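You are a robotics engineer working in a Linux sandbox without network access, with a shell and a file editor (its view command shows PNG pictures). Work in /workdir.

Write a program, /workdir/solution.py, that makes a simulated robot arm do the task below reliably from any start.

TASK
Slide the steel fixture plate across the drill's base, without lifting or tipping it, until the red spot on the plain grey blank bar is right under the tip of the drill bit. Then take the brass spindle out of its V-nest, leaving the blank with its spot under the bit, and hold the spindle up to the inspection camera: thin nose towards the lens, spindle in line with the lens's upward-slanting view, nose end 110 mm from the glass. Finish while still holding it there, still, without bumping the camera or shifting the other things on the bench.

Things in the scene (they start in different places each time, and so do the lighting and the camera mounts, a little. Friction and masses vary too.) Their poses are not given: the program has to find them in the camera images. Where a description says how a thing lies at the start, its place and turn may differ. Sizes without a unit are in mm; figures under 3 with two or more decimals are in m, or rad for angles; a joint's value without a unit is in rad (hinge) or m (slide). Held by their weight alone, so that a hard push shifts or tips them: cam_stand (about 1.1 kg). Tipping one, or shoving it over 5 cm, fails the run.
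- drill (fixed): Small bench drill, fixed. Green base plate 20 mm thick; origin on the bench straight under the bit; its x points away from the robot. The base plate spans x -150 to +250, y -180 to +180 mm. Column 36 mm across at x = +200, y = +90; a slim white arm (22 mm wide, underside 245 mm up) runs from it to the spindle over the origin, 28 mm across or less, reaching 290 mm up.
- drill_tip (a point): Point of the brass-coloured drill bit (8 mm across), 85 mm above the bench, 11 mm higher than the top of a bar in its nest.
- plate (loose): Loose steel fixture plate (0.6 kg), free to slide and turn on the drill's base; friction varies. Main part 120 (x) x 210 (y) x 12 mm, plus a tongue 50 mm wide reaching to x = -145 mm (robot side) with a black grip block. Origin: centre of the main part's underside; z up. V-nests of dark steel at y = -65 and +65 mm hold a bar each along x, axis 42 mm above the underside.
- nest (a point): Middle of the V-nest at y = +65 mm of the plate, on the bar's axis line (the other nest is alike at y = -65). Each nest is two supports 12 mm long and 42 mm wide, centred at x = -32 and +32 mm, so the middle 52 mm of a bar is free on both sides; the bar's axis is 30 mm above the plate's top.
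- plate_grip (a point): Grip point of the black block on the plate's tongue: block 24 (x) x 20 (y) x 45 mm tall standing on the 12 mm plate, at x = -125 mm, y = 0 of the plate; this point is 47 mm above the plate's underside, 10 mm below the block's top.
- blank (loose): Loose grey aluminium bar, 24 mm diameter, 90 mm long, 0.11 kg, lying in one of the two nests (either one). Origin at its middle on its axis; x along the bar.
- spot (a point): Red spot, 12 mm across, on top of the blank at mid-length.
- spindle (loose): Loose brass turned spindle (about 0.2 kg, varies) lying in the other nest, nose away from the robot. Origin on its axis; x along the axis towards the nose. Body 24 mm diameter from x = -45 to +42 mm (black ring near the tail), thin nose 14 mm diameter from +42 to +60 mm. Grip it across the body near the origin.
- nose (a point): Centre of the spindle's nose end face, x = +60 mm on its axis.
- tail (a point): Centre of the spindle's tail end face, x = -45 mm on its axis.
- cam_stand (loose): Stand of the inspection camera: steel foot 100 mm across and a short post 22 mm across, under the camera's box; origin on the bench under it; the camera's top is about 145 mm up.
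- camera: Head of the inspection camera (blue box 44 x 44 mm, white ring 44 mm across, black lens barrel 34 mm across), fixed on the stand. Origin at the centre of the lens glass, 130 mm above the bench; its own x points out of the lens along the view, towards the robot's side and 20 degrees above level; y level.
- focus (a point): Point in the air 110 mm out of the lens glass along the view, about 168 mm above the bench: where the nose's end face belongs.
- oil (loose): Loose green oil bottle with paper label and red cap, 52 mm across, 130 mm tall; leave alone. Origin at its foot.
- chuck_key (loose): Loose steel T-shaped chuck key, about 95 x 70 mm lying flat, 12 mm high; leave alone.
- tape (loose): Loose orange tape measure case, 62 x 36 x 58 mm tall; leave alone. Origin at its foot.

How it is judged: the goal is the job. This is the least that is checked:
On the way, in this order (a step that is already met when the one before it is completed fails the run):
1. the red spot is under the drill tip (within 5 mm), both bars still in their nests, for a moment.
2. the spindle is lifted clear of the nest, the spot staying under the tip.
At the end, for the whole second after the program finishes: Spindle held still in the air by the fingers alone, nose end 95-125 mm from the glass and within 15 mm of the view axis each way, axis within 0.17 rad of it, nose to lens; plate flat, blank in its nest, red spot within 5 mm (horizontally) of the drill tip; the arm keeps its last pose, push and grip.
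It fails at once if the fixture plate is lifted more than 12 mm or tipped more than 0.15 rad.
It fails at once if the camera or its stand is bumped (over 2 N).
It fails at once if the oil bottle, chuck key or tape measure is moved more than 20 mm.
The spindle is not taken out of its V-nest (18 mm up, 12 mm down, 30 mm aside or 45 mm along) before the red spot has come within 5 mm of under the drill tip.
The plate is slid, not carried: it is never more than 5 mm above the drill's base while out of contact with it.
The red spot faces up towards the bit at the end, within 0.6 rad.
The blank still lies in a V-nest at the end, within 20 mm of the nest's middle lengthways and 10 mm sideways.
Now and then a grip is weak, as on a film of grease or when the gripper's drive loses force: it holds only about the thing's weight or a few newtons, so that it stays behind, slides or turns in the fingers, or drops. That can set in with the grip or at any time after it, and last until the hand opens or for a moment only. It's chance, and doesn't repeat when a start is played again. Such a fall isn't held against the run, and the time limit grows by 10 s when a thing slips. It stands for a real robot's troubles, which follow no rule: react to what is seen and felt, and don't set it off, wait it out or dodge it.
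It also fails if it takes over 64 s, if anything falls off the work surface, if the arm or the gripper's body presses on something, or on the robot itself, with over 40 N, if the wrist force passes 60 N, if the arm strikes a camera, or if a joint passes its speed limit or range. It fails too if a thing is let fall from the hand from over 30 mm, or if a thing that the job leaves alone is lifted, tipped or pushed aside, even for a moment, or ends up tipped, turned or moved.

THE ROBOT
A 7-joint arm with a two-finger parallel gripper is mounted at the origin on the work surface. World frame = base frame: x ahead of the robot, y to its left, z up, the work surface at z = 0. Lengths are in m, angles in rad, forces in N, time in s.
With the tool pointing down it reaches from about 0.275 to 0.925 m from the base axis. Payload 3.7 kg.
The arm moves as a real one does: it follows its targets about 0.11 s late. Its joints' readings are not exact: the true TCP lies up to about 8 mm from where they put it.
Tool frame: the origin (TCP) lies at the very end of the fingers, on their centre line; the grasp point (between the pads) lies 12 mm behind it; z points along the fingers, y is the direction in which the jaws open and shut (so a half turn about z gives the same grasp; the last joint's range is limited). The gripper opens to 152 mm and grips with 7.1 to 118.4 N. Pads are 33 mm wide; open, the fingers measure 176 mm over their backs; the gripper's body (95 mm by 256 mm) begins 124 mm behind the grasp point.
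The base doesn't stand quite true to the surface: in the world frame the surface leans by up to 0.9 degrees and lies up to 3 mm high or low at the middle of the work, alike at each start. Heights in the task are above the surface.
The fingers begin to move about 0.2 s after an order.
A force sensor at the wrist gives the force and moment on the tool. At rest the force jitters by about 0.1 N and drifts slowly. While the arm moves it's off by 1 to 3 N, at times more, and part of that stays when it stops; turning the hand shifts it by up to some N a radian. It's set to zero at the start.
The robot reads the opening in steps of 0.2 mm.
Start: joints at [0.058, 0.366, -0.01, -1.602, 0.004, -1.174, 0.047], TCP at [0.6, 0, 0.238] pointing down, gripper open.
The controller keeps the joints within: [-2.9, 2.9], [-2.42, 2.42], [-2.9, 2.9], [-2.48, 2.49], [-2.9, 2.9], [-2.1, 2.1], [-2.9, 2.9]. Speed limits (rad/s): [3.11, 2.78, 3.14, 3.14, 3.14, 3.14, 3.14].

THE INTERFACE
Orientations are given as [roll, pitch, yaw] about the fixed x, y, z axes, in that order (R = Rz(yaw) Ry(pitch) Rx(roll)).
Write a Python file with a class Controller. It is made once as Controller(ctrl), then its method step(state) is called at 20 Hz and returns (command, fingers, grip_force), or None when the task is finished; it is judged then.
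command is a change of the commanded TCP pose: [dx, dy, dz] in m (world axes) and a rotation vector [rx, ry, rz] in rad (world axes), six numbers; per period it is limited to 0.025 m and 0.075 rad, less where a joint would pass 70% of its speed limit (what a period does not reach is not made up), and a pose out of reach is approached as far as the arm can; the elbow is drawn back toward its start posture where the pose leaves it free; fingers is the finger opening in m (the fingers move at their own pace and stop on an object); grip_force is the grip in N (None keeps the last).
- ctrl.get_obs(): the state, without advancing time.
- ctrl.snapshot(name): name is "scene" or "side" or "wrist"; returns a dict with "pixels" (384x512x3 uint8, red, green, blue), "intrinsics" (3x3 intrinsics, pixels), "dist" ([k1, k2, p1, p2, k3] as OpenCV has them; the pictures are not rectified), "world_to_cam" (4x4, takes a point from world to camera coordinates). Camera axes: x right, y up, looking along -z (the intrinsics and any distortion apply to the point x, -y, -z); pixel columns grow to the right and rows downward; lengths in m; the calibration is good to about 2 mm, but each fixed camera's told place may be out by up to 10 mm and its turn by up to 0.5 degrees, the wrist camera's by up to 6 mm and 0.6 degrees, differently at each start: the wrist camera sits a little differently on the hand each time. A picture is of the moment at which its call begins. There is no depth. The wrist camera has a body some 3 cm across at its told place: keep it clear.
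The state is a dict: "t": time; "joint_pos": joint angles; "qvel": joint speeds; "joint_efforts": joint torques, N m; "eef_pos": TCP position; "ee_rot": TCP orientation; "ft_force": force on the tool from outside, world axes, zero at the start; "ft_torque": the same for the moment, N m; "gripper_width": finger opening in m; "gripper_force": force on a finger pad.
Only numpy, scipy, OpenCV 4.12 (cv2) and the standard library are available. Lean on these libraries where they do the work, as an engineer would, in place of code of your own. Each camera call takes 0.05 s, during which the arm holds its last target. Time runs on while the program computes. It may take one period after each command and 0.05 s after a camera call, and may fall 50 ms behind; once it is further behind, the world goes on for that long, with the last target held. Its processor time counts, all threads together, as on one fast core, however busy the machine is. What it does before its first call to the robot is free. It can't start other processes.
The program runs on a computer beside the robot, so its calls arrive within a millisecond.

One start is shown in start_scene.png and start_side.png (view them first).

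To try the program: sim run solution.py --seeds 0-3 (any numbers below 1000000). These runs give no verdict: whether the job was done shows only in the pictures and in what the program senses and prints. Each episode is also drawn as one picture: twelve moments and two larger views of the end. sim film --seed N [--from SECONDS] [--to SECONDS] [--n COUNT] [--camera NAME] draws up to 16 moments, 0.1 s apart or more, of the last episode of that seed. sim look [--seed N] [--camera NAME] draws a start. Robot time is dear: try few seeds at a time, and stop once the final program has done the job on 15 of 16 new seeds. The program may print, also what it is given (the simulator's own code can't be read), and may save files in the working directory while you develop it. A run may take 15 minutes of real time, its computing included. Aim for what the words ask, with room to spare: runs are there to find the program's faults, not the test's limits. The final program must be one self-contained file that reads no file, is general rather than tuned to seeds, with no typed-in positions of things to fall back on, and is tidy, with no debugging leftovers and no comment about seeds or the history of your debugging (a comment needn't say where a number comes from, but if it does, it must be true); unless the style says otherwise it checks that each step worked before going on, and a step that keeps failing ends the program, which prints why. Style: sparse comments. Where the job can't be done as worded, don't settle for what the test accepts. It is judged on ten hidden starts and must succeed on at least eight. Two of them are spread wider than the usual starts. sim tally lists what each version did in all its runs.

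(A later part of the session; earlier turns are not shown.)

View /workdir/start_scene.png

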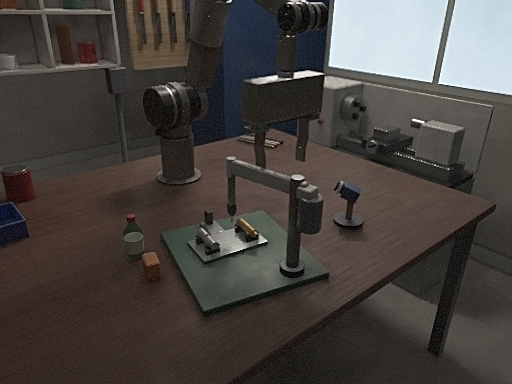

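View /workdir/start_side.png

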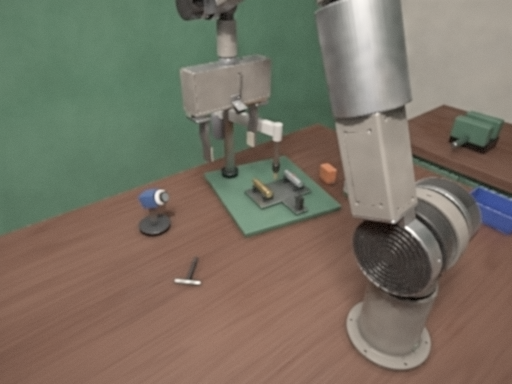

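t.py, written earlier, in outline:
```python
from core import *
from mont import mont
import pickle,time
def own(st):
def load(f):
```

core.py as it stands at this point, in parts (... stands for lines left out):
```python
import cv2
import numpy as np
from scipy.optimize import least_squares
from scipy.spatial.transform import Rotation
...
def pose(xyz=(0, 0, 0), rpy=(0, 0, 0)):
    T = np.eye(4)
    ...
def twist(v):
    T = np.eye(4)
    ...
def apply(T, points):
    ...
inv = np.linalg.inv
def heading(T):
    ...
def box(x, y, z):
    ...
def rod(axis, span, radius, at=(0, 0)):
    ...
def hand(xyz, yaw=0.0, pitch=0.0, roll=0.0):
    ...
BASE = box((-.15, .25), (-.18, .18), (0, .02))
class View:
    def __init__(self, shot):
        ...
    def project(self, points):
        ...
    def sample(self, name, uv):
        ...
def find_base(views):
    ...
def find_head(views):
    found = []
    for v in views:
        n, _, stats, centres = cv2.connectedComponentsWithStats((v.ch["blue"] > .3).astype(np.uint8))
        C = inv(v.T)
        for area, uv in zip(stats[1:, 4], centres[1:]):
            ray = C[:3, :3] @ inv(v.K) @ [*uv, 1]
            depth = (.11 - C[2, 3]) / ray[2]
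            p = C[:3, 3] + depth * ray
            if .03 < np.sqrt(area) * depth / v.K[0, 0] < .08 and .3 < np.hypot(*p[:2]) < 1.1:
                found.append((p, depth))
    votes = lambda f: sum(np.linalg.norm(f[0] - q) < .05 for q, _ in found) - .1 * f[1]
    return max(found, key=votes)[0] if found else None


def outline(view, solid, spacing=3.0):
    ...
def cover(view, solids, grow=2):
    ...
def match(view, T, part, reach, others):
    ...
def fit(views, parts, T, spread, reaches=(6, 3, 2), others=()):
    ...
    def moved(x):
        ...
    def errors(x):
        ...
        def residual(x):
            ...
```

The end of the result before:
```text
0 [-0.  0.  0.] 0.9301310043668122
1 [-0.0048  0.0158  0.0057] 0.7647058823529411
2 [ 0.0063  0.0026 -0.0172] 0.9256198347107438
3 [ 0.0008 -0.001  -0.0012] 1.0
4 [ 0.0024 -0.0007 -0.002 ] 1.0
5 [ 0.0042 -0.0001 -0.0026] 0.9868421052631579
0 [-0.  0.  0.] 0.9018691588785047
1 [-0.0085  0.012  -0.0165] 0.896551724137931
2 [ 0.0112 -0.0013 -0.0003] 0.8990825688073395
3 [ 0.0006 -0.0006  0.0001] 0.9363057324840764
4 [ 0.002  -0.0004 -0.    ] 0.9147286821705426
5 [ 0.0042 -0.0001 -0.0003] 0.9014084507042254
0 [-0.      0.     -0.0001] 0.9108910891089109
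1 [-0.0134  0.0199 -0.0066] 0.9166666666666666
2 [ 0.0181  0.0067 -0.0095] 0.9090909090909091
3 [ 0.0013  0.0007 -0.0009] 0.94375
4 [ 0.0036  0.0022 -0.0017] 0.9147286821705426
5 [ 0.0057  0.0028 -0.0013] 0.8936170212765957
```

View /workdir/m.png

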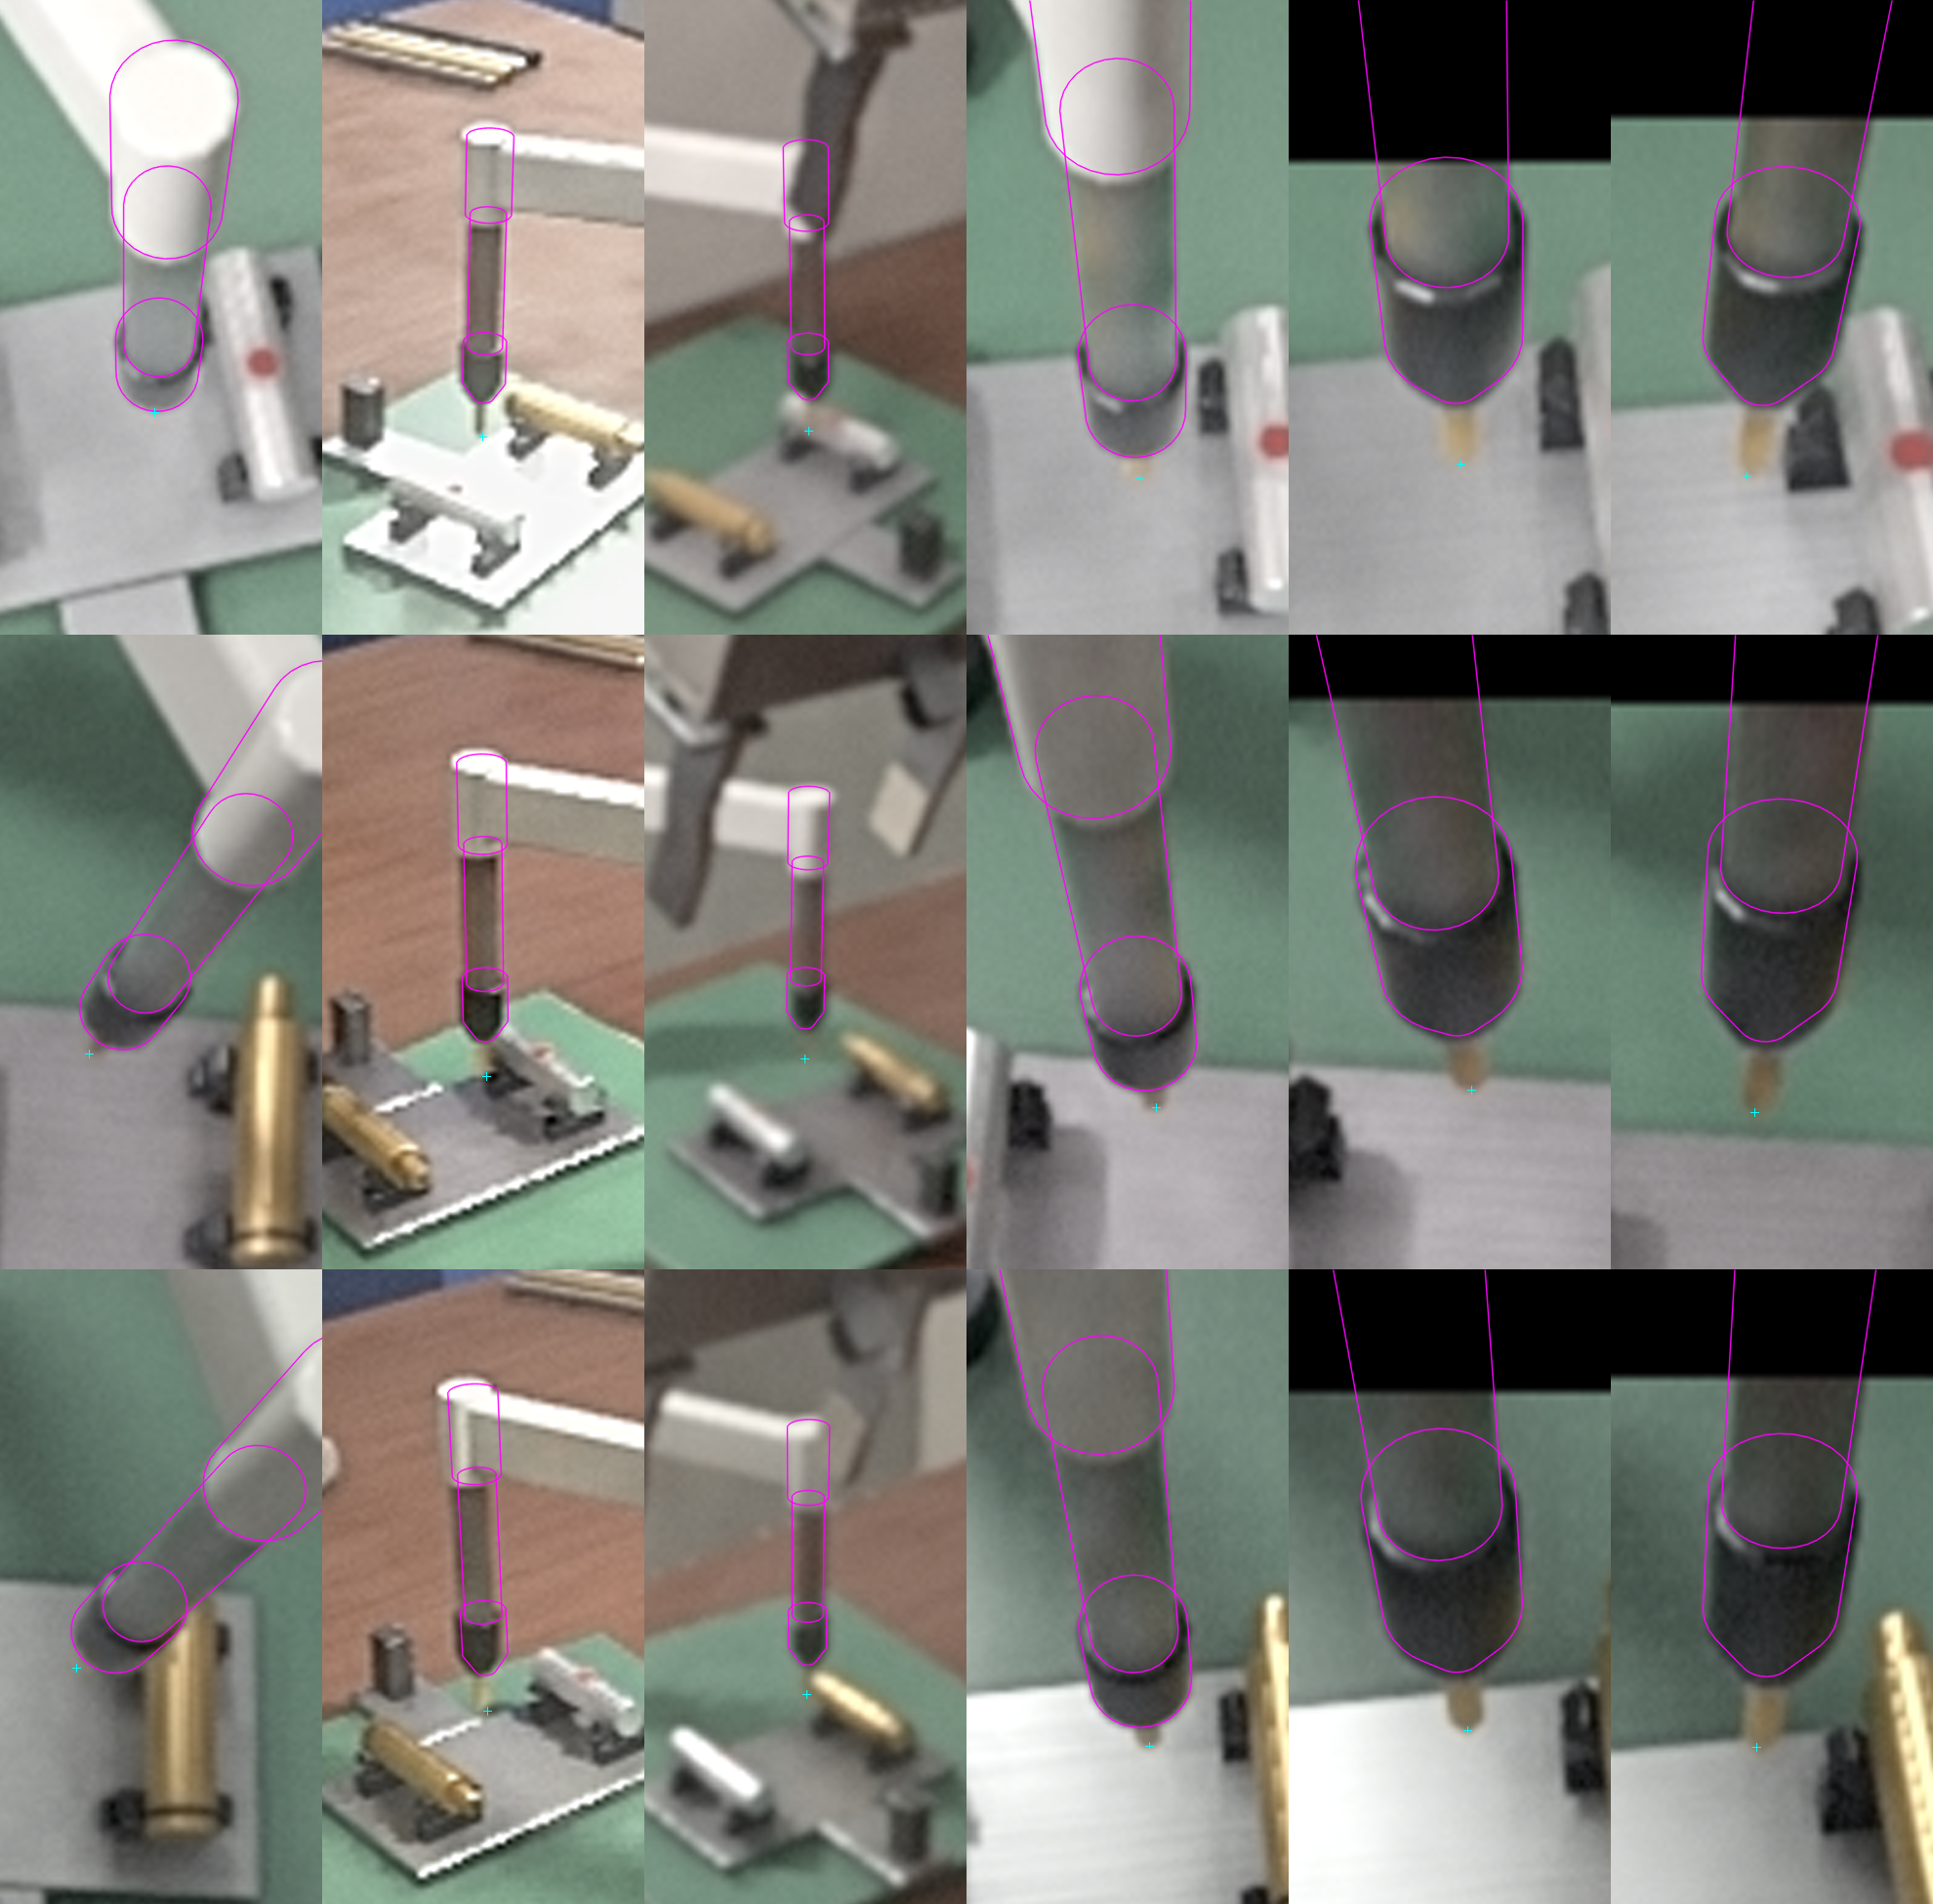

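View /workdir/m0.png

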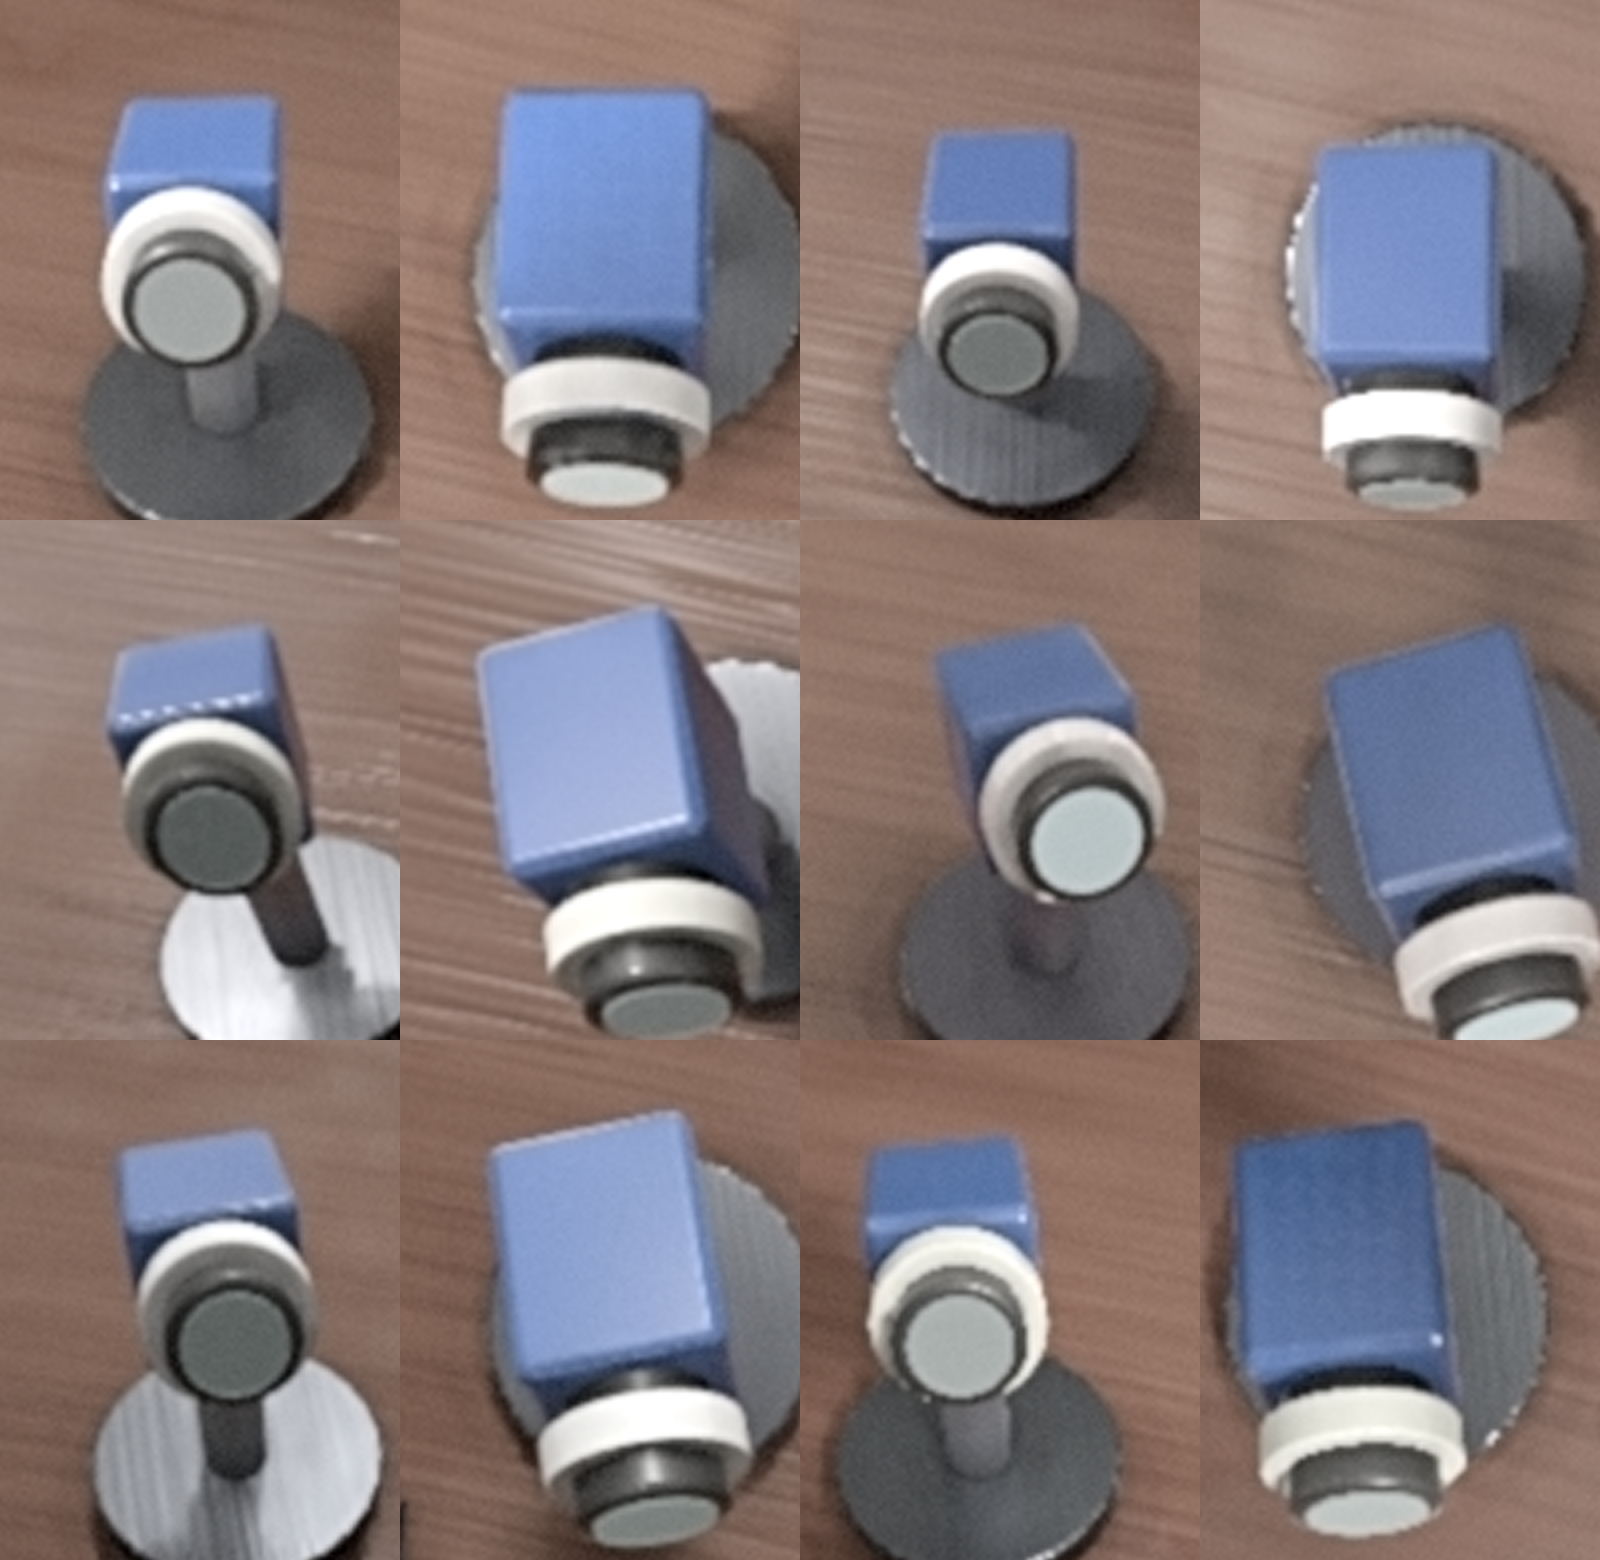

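```bash
cd /workdir; cat > t3.py <<'E'
from t import *
from scipy.optimize import minimize
def model(d):
    LENS=pose((.055,0,.13),(0,-np.radians(20),0))
    B=apply(LENS,box((d[0],d[1]),(-.0215,.0215),(-.0215,.0215))); R=apply(LENS,rod('x',(d[2],d[3]),.022)); G=apply(LENS,rod('x',(0,),d[4])); K=apply(LENS,rod('x',(d[3],0),.017))
    return [(B,'head',[R,K]),(R,'light',[K]),(G,'light',[])]
d=np.array([-.09,-.035,-.025,-.013,.0145])
S=[]
for k in range(6):
    V=load(f'd/b{k}.pkl'); D,_=find_base(V[:3]); H=find_head(V[:3])
    D,q=fit(V[:1],[(BASE,'paint',[])],D,[.02,.02,.005,.015,.015,.05],(10,5,2))
    H=find_head(V[-1:]); h=apply(inv(D),H)
    r=[fit(V[-2:],model(d),D@pose((h[0],h[1],0),(0,0,np.pi+a-heading(D))),[.02,.02,.004,0,0,.3],(8,5,3,2)) for a in np.arange(-.6,1.3,.3)]
    T,q=max(r,key=lambda x:x[1]); print([round(x[1],2) for x in r],(inv(D)@T)[:3,3],heading(T)); S.append([V[-2:],T])
def cost(d,show=False):
    c=0
    for V,T in S:
        T,q=fit(V,model(d/1000),T,[.01,.01,.004,.003,.003,.1],(3,2)); c+=q
        if show:
            print(q,T[:3,3],heading(T),[round(heading(fit([v],model(d/1000),T,[.01,.01,.002,0,0,.1],(3,2))[0]),3) for v in V])
            for v in V: I.append(draw(v,[apply(T,p[0]) for p in model(d/1000)]+[apply(T,rod('z',(0,.01),.05))],apply(T,(0.01,0,.09)),(100,130),4))
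    return -c/6
r=minimize(cost,d*1000,method='Nelder-Mead',options=dict(maxfev=200,initial_simplex=np.vstack([d*1000,d*1000+np.diag([4,3,2,2,1])])));print(r.x,r.fun)
I=[];cost(r.x,True);mont(I,4)
E
python3 t3.py
```

View /workdir/m.png

```text
[np.float64(0.16), np.float64(0.17), np.float64(0.47), np.float64(0.43), np.float64(0.23), np.float64(0.17), np.float64(0.14)] [ 0.1147  0.3734 -0.0012] -2.9110730047589595
[np.float64(0.16), np.float64(0.28), np.float64(0.58), np.float64(0.51), np.float64(0.49), np.float64(0.15), np.float64(0.22)] [-0.0602  0.4539  0.004 ] -2.9379159684673004
[np.float64(0.19), np.float64(0.2), np.float64(0.26), np.float64(0.47), np.float64(0.46), np.float64(0.14), np.float64(0.14)] [ 0.0586  0.535  -0.0105] -2.6838951018579955
[np.float64(0.17), np.float64(0.18), np.float64(0.16), np.float64(0.5), np.float64(0.49), np.float64(0.44), np.float64(0.18)] [ 0.0671  0.4988 -0.0035] -2.6447573963899393
[np.float64(0.18), np.float64(0.19), np.float64(0.4), np.float64(0.54), np.float64(0.54), np.float64(0.2), np.float64(0.14)] [-0.0094  0.4832  0.0005] -2.7533568390803236
[np.float64(0.17), np.float64(0.16), np.float64(0.62), np.float64(0.6), np.float64(0.58), np.float64(0.12), np.float64(0.15)] [ 0.1208  0.3909 -0.0022] -2.7646974251485443
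[-81.4055 -37.7064 -20.3426 -12.8578  13.8777] -0.741673349600926
0.7391304347826086 [ 0.6712  0.35   -0.0021] -2.918702861726898 [np.float64(-2.89), np.float64(-2.898)]
0.9123711340206185 [ 0.6957  0.2964 -0.0023] -2.9401403573622082 [np.float64(-2.925), np.float64(-2.928)]
0.4481132075471698 [ 0.6673  0.3697 -0.0095] -2.68540070810526 [np.float64(-2.69), np.float64(-2.713)]
0.7317073170731707 [ 0.6401  0.3401 -0.0009] -2.651621628290284 [np.float64(-2.627), np.float64(-2.623)]
0.7729468599033816 [ 0.6463  0.2925 -0.0013] -2.759406876883405 [np.float64(-2.733), np.float64(-2.741)]
0.845771144278607 [ 0.6146  0.384  -0.0031] -2.767651934798823 [np.float64(-2.765), np.float64(-2.757)]
```

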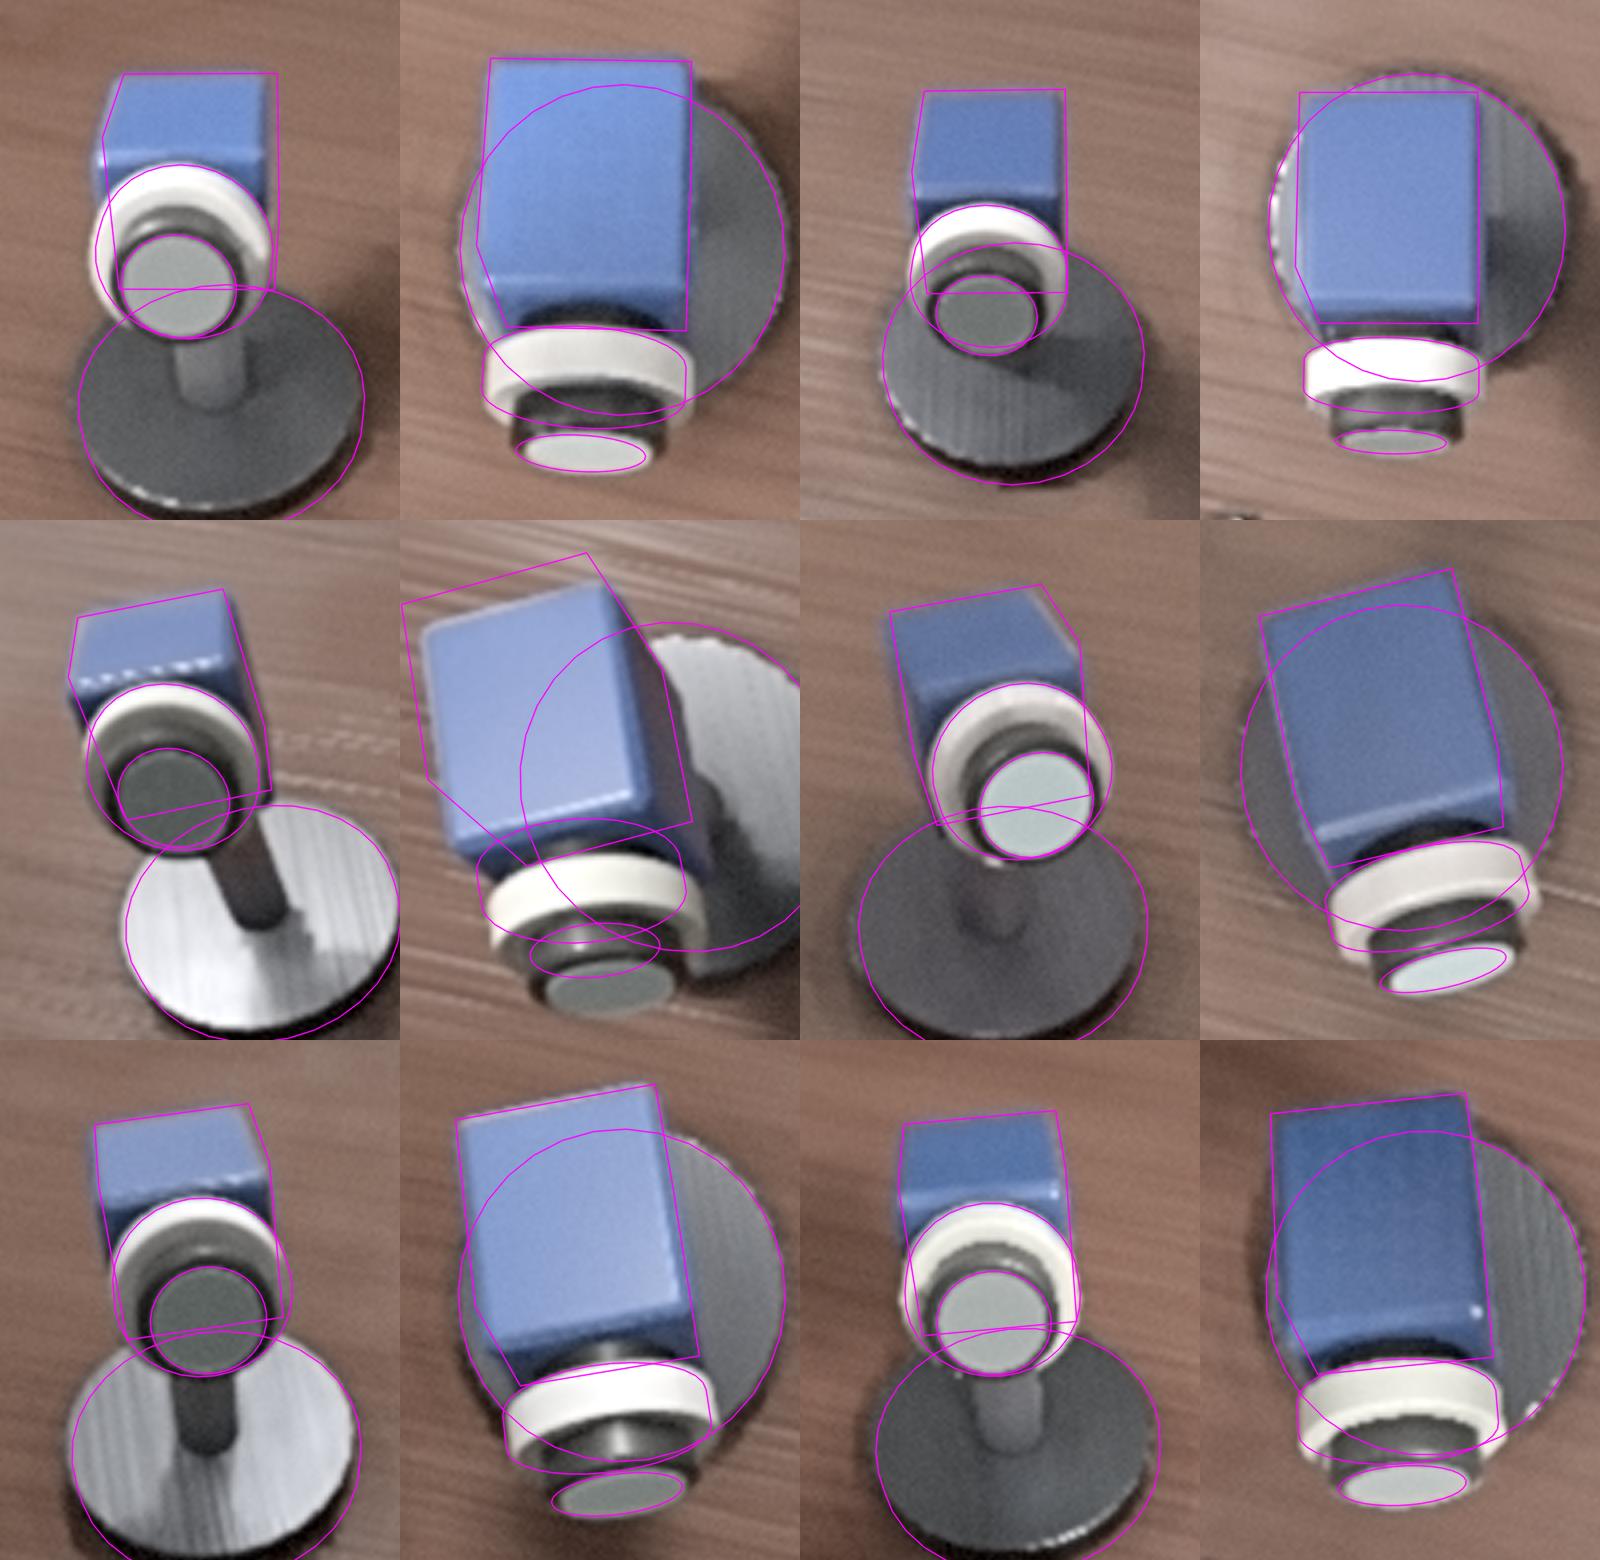

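```bash
cd /workdir; cat > t3.py <<'E'
from t import *
from scipy.optimize import minimize
def model(d):
    LENS=pose((.055,0,.13),(0,-np.radians(20),0))
    B=apply(LENS,box((d[0],d[1]),(-d[5],d[5]),(-d[5],d[5]))); R=apply(LENS,rod('x',(d[2],d[3]),.022)); G=apply(LENS,rod('x',(0,),d[4])); K=apply(LENS,rod('x',(d[3],0),.017))
    return [(B,'head',[R,K]),(R,'light',[K]),(G,'light',[])]
d=np.array([-.081,-.032,-.021,-.012,.014,.0215])
S=[]
for k in range(6):
  V=load(f'd/b{k}.pkl'); D,_=find_base(V[:3]); H=find_head(V[:3])
  D,q=fit(V[:1],[(BASE,'paint',[])],D,[.02,.02,.005,.015,.015,.05],(10,5,2))
  for v in V[-2:]:
    H=find_head([v]); h=apply(inv(D),H)
    r=[fit([v],model(d),D@pose((h[0],h[1],0),(0,0,np.pi+a-heading(D))),[.02,.02,.004,0,0,.3],(10,6,4,3,2)) for a in np.arange(-.6,1.3,.3)]
    T,q=max(r,key=lambda x:x[1]); print(np.array([round(x[1],2) for x in r]),(inv(D)@T)[:3,3],heading(T)); S.append([[v],T])
def cost(d,show=False):
    c=0
    for V,T in S:
        T,q=fit(V,model(d/1000),T,[.01,.01,.01,.003,.003,.1],(3,2,2)); c+=q
        if show:
            print(q,T[:3,3],heading(T))
            for v in V: I.append(draw(v,[apply(T,p[0]) for p in model(d/1000)]+[apply(T,rod('z',(0,.01),.05))],apply(T,(0.01,0,.09)),(100,130),4))
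    return -c/12
r=minimize(cost,d*1000,method='Nelder-Mead',options=dict(maxfev=200,initial_simplex=np.vstack([d*1000,d*1000+np.diag([3,3,2,2,1,-1])])));print(r.x,r.fun)
I=[];cost(r.x,True);mont(I,4)
E
python3 t3.py
cat > t4.py <<'E'
from t import *
# hand-eye correction from base edges over all wrist views of an episode
for k in range(6):
  V=load(f'd/b{k}.pkl'); D,_=find_base(V[:3])
  D,q=fit(V[:1],[(BASE,'paint',[])],D,[.02,.02,.005,.015,.015,.05],(10,5,2))
  W=[V[i] for i in (0,3,4,5,6,7)]; rows=[]
  for v in W:
    try: E,q=fit([v],[(BASE,'paint',[])],D,[.01,.01,.005,.005,.005,.02],(8,4,2))
    except Exception: E=D
    rows.append(match(v,E,(BASE,'paint',[]),2,[])[0])
  def res(x):
    o=[]
    for v,r in zip(W,rows):
      p=apply(twist(x[6:12])@v.T@D@twist(x[:6]),r[:,:3]); uv=p[:,:2]/p[:,2:]*v.K[0,0]*(1+x[12])+v.K[:2,2]
      o.append((uv*r[:,3:5]).sum(1)-r[:,5])
    return np.r_[np.concatenate(o),x[6:9]/.005,x[9:12]/.01,x[12]/.01]
  r=least_squares(res,np.zeros(13),loss='soft_l1',f_scale=.5); print(r.x[6:],np.median(abs(r.fun)),Rotation.from_matrix((D@twist(r.x[:6]))[:3,:3]).as_euler('xyz'),(D@twist(r.x[:6]))[2,3])
E
python3 t4.py
```

View /workdir/m.png

```text
[0.13 0.2  0.98 0.31 0.15 0.22 0.25] [ 0.1194  0.3762 -0.003 ] -2.8917507286971365
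[0.23 0.93 0.89 0.9  0.89 0.17 0.25] [0.1185 0.3732 0.0006] -2.9022958353656767
[0.2  0.19 1.   1.   1.   0.17 0.28] [-0.0553  0.4588 -0.0008] -2.928637298087195
[0.22 0.95 0.94 0.96 0.93 0.23 0.22] [-0.0565  0.4559  0.0037] -2.9272414762793733
[-0.0049  0.0112  0.0086 -0.0079  0.0076  0.0079  0.0046] 0.22263294512805487 [-0.0055 -0.0118  0.1558] 0.011315571455331285
[ 0.0005  0.0022  0.0105 -0.0043  0.0156  0.034   0.0109] 0.22593662157477468 [ 0.012  -0.0138 -0.3507] 0.005269480107125204
[-0.0172  0.0083  0.0171  0.0032  0.0003  0.0101 -0.0018] 0.17212991427777524 [-0.0121 -0.0038  0.0319] 0.023090837321430233
[-0.0032  0.0092  0.0063  0.0013  0.0043  0.0077 -0.0021] 0.15346285820760386 [-0.0101 -0.0071  0.0103] 0.013797285926088088
[-0.0027  0.0004  0.0159 -0.0079  0.0107  0.0102  0.0033] 0.2124823464617407 [ 0.0008 -0.0127 -0.1429] 0.018270903427269676
[-0.0097  0.0083  0.0053 -0.0034  0.0176  0.0156  0.0051] 0.26879631514526636 [-0.0064 -0.0064  0.2608] 0.006459899752761613
Traceback (most recent call last):
  File "/workdir/t3.py", line 13, in <module>
    H=find_head([v]); h=apply(inv(D),H)
                        ~~~~~^^^^^^^^^^
  File "/workdir/core.py", line 24, in apply
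    return np.asarray(points) @ T[:3, :3].T + T[:3, 3]
           ~~~~~~~~~~~~~~~~~~~^~~~~~~~~~~~~
ValueError: matmul: Input operand 0 does not have enough dimensions (has 0, gufunc core with signature (n?,k),(k,m?)->(n?,m?) requires 1)
```

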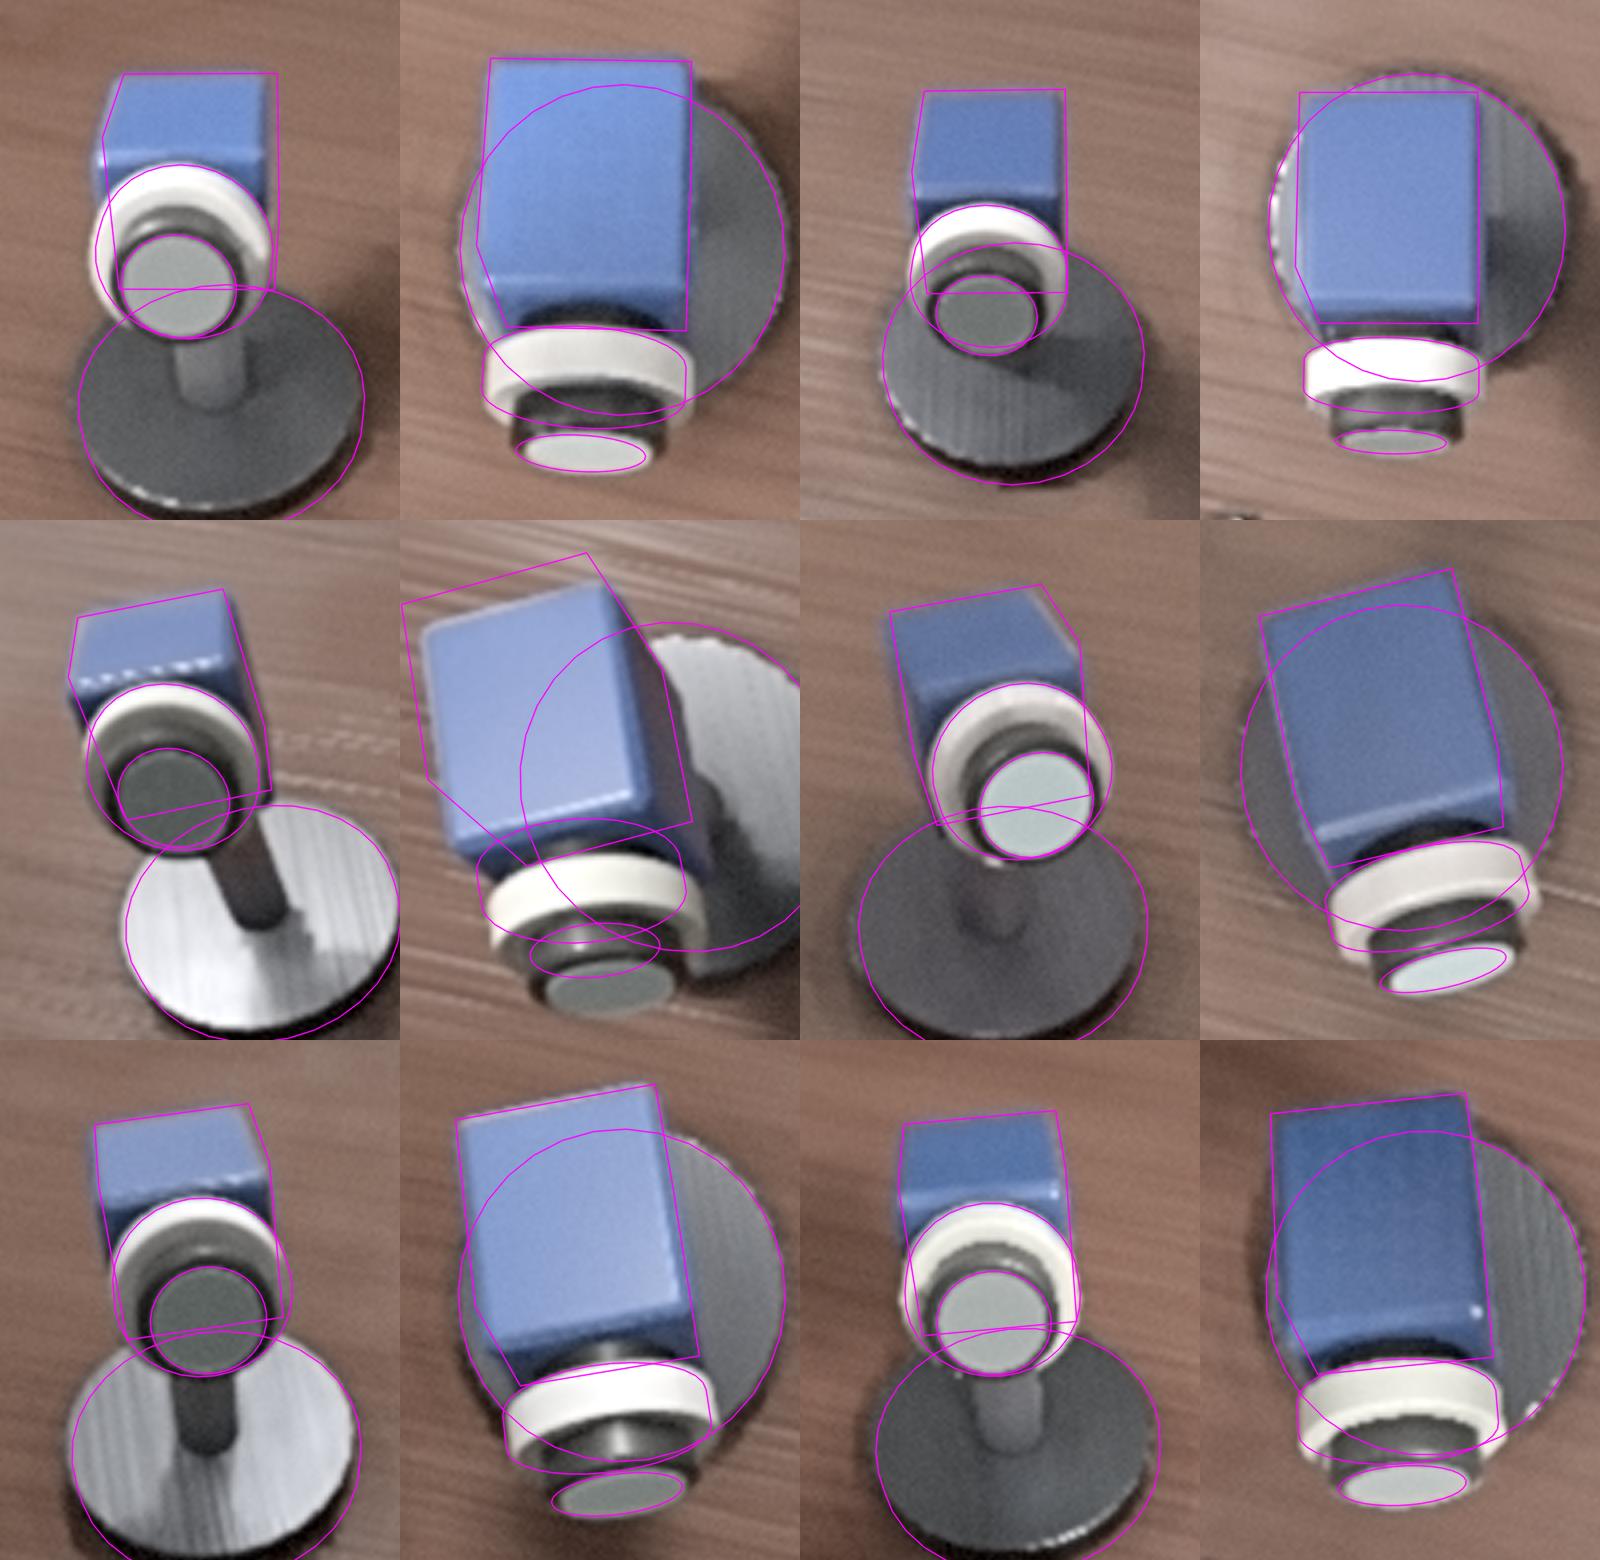

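```bash
cd /workdir; sed -i 's/v.ch\["blue"\] > .3/v.ch["blue"] > .18/' core.py; python3 t3.py
```

View /workdir/m.png

```text
[0.15 0.22 0.98 0.28 0.14 0.26 0.26] [ 0.1194  0.3762 -0.003 ] -2.8920212675157817
[0.16 0.91 0.9  0.89 0.91 0.16 0.24] [0.1185 0.3732 0.0006] -2.901725021658985
[0.14 0.24 1.   1.   1.   0.2  0.28] [-0.0553  0.4588 -0.0008] -2.9286544239659054
[0.2  0.95 0.94 0.96 0.91 0.22 0.24] [-0.0565  0.4559  0.0037] -2.9271781135444943
[0.13 0.22 0.19 0.83 0.24 0.13 0.12] [ 0.0518  0.5297 -0.0011] -2.6875436921428006
[0.31 0.24 0.32 0.64 0.64 0.21 0.1 ] [0.0522 0.525  0.002 ] -2.7176753029929896
[0.26 0.19 0.15 0.46 0.93 0.22 0.2 ] [ 0.067   0.5008 -0.0022] -2.6269589918527387
[0.22 0.23 0.2  0.97 0.96 0.96 0.19] [0.0675 0.4986 0.0015] -2.625708315838329
[0.23 0.18 0.2  0.19 0.95 0.25 0.23] [-0.0094  0.4851  0.0016] -2.7308380583540495
[0.28 0.2  0.9  0.9  0.9  0.53 0.19] [-0.0091  0.4823  0.0048] -2.7425480306561028
[0.18 0.21 0.92 0.96 0.97 0.17 0.18] [ 0.1224  0.3916 -0.0015] -2.7640186713056174
[0.34 0.19 0.96 0.96 0.96 0.21 0.19] [0.1209 0.3902 0.0009] -2.757395516383335
[-80.3856 -29.7441 -19.88   -12.2062  13.756   21.0727] -0.9459534038067022
1.0 [ 0.6701  0.3517 -0.0007] -2.8930261803580057
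0.9741379310344828 [0.6717 0.3492 0.003 ] -2.8980718281807647
1.0 [ 0.6961  0.2974 -0.0022] -2.9303154907566027
0.92 [0.6964 0.2959 0.0012] -2.9259076884525057
0.8723404255319149 [0.6583 0.3635 0.0003] -2.682529929548221
0.7083333333333334 [0.661  0.3602 0.0022] -2.7058102497153618
0.9791666666666666 [0.6375 0.3412 0.0015] -2.6255664340256373
0.9912280701754386 [0.6404 0.3398 0.0049] -2.6239654291715695
0.967032967032967 [0.6438 0.2937 0.0011] -2.7308371427475606
0.9655172413793104 [0.6467 0.2918 0.0034] -2.7407278460889506
1.0 [ 0.6136  0.3843 -0.0017] -2.7620928898756105
0.9736842105263158 [0.6149 0.3834 0.0008] -2.7571908048257994
```

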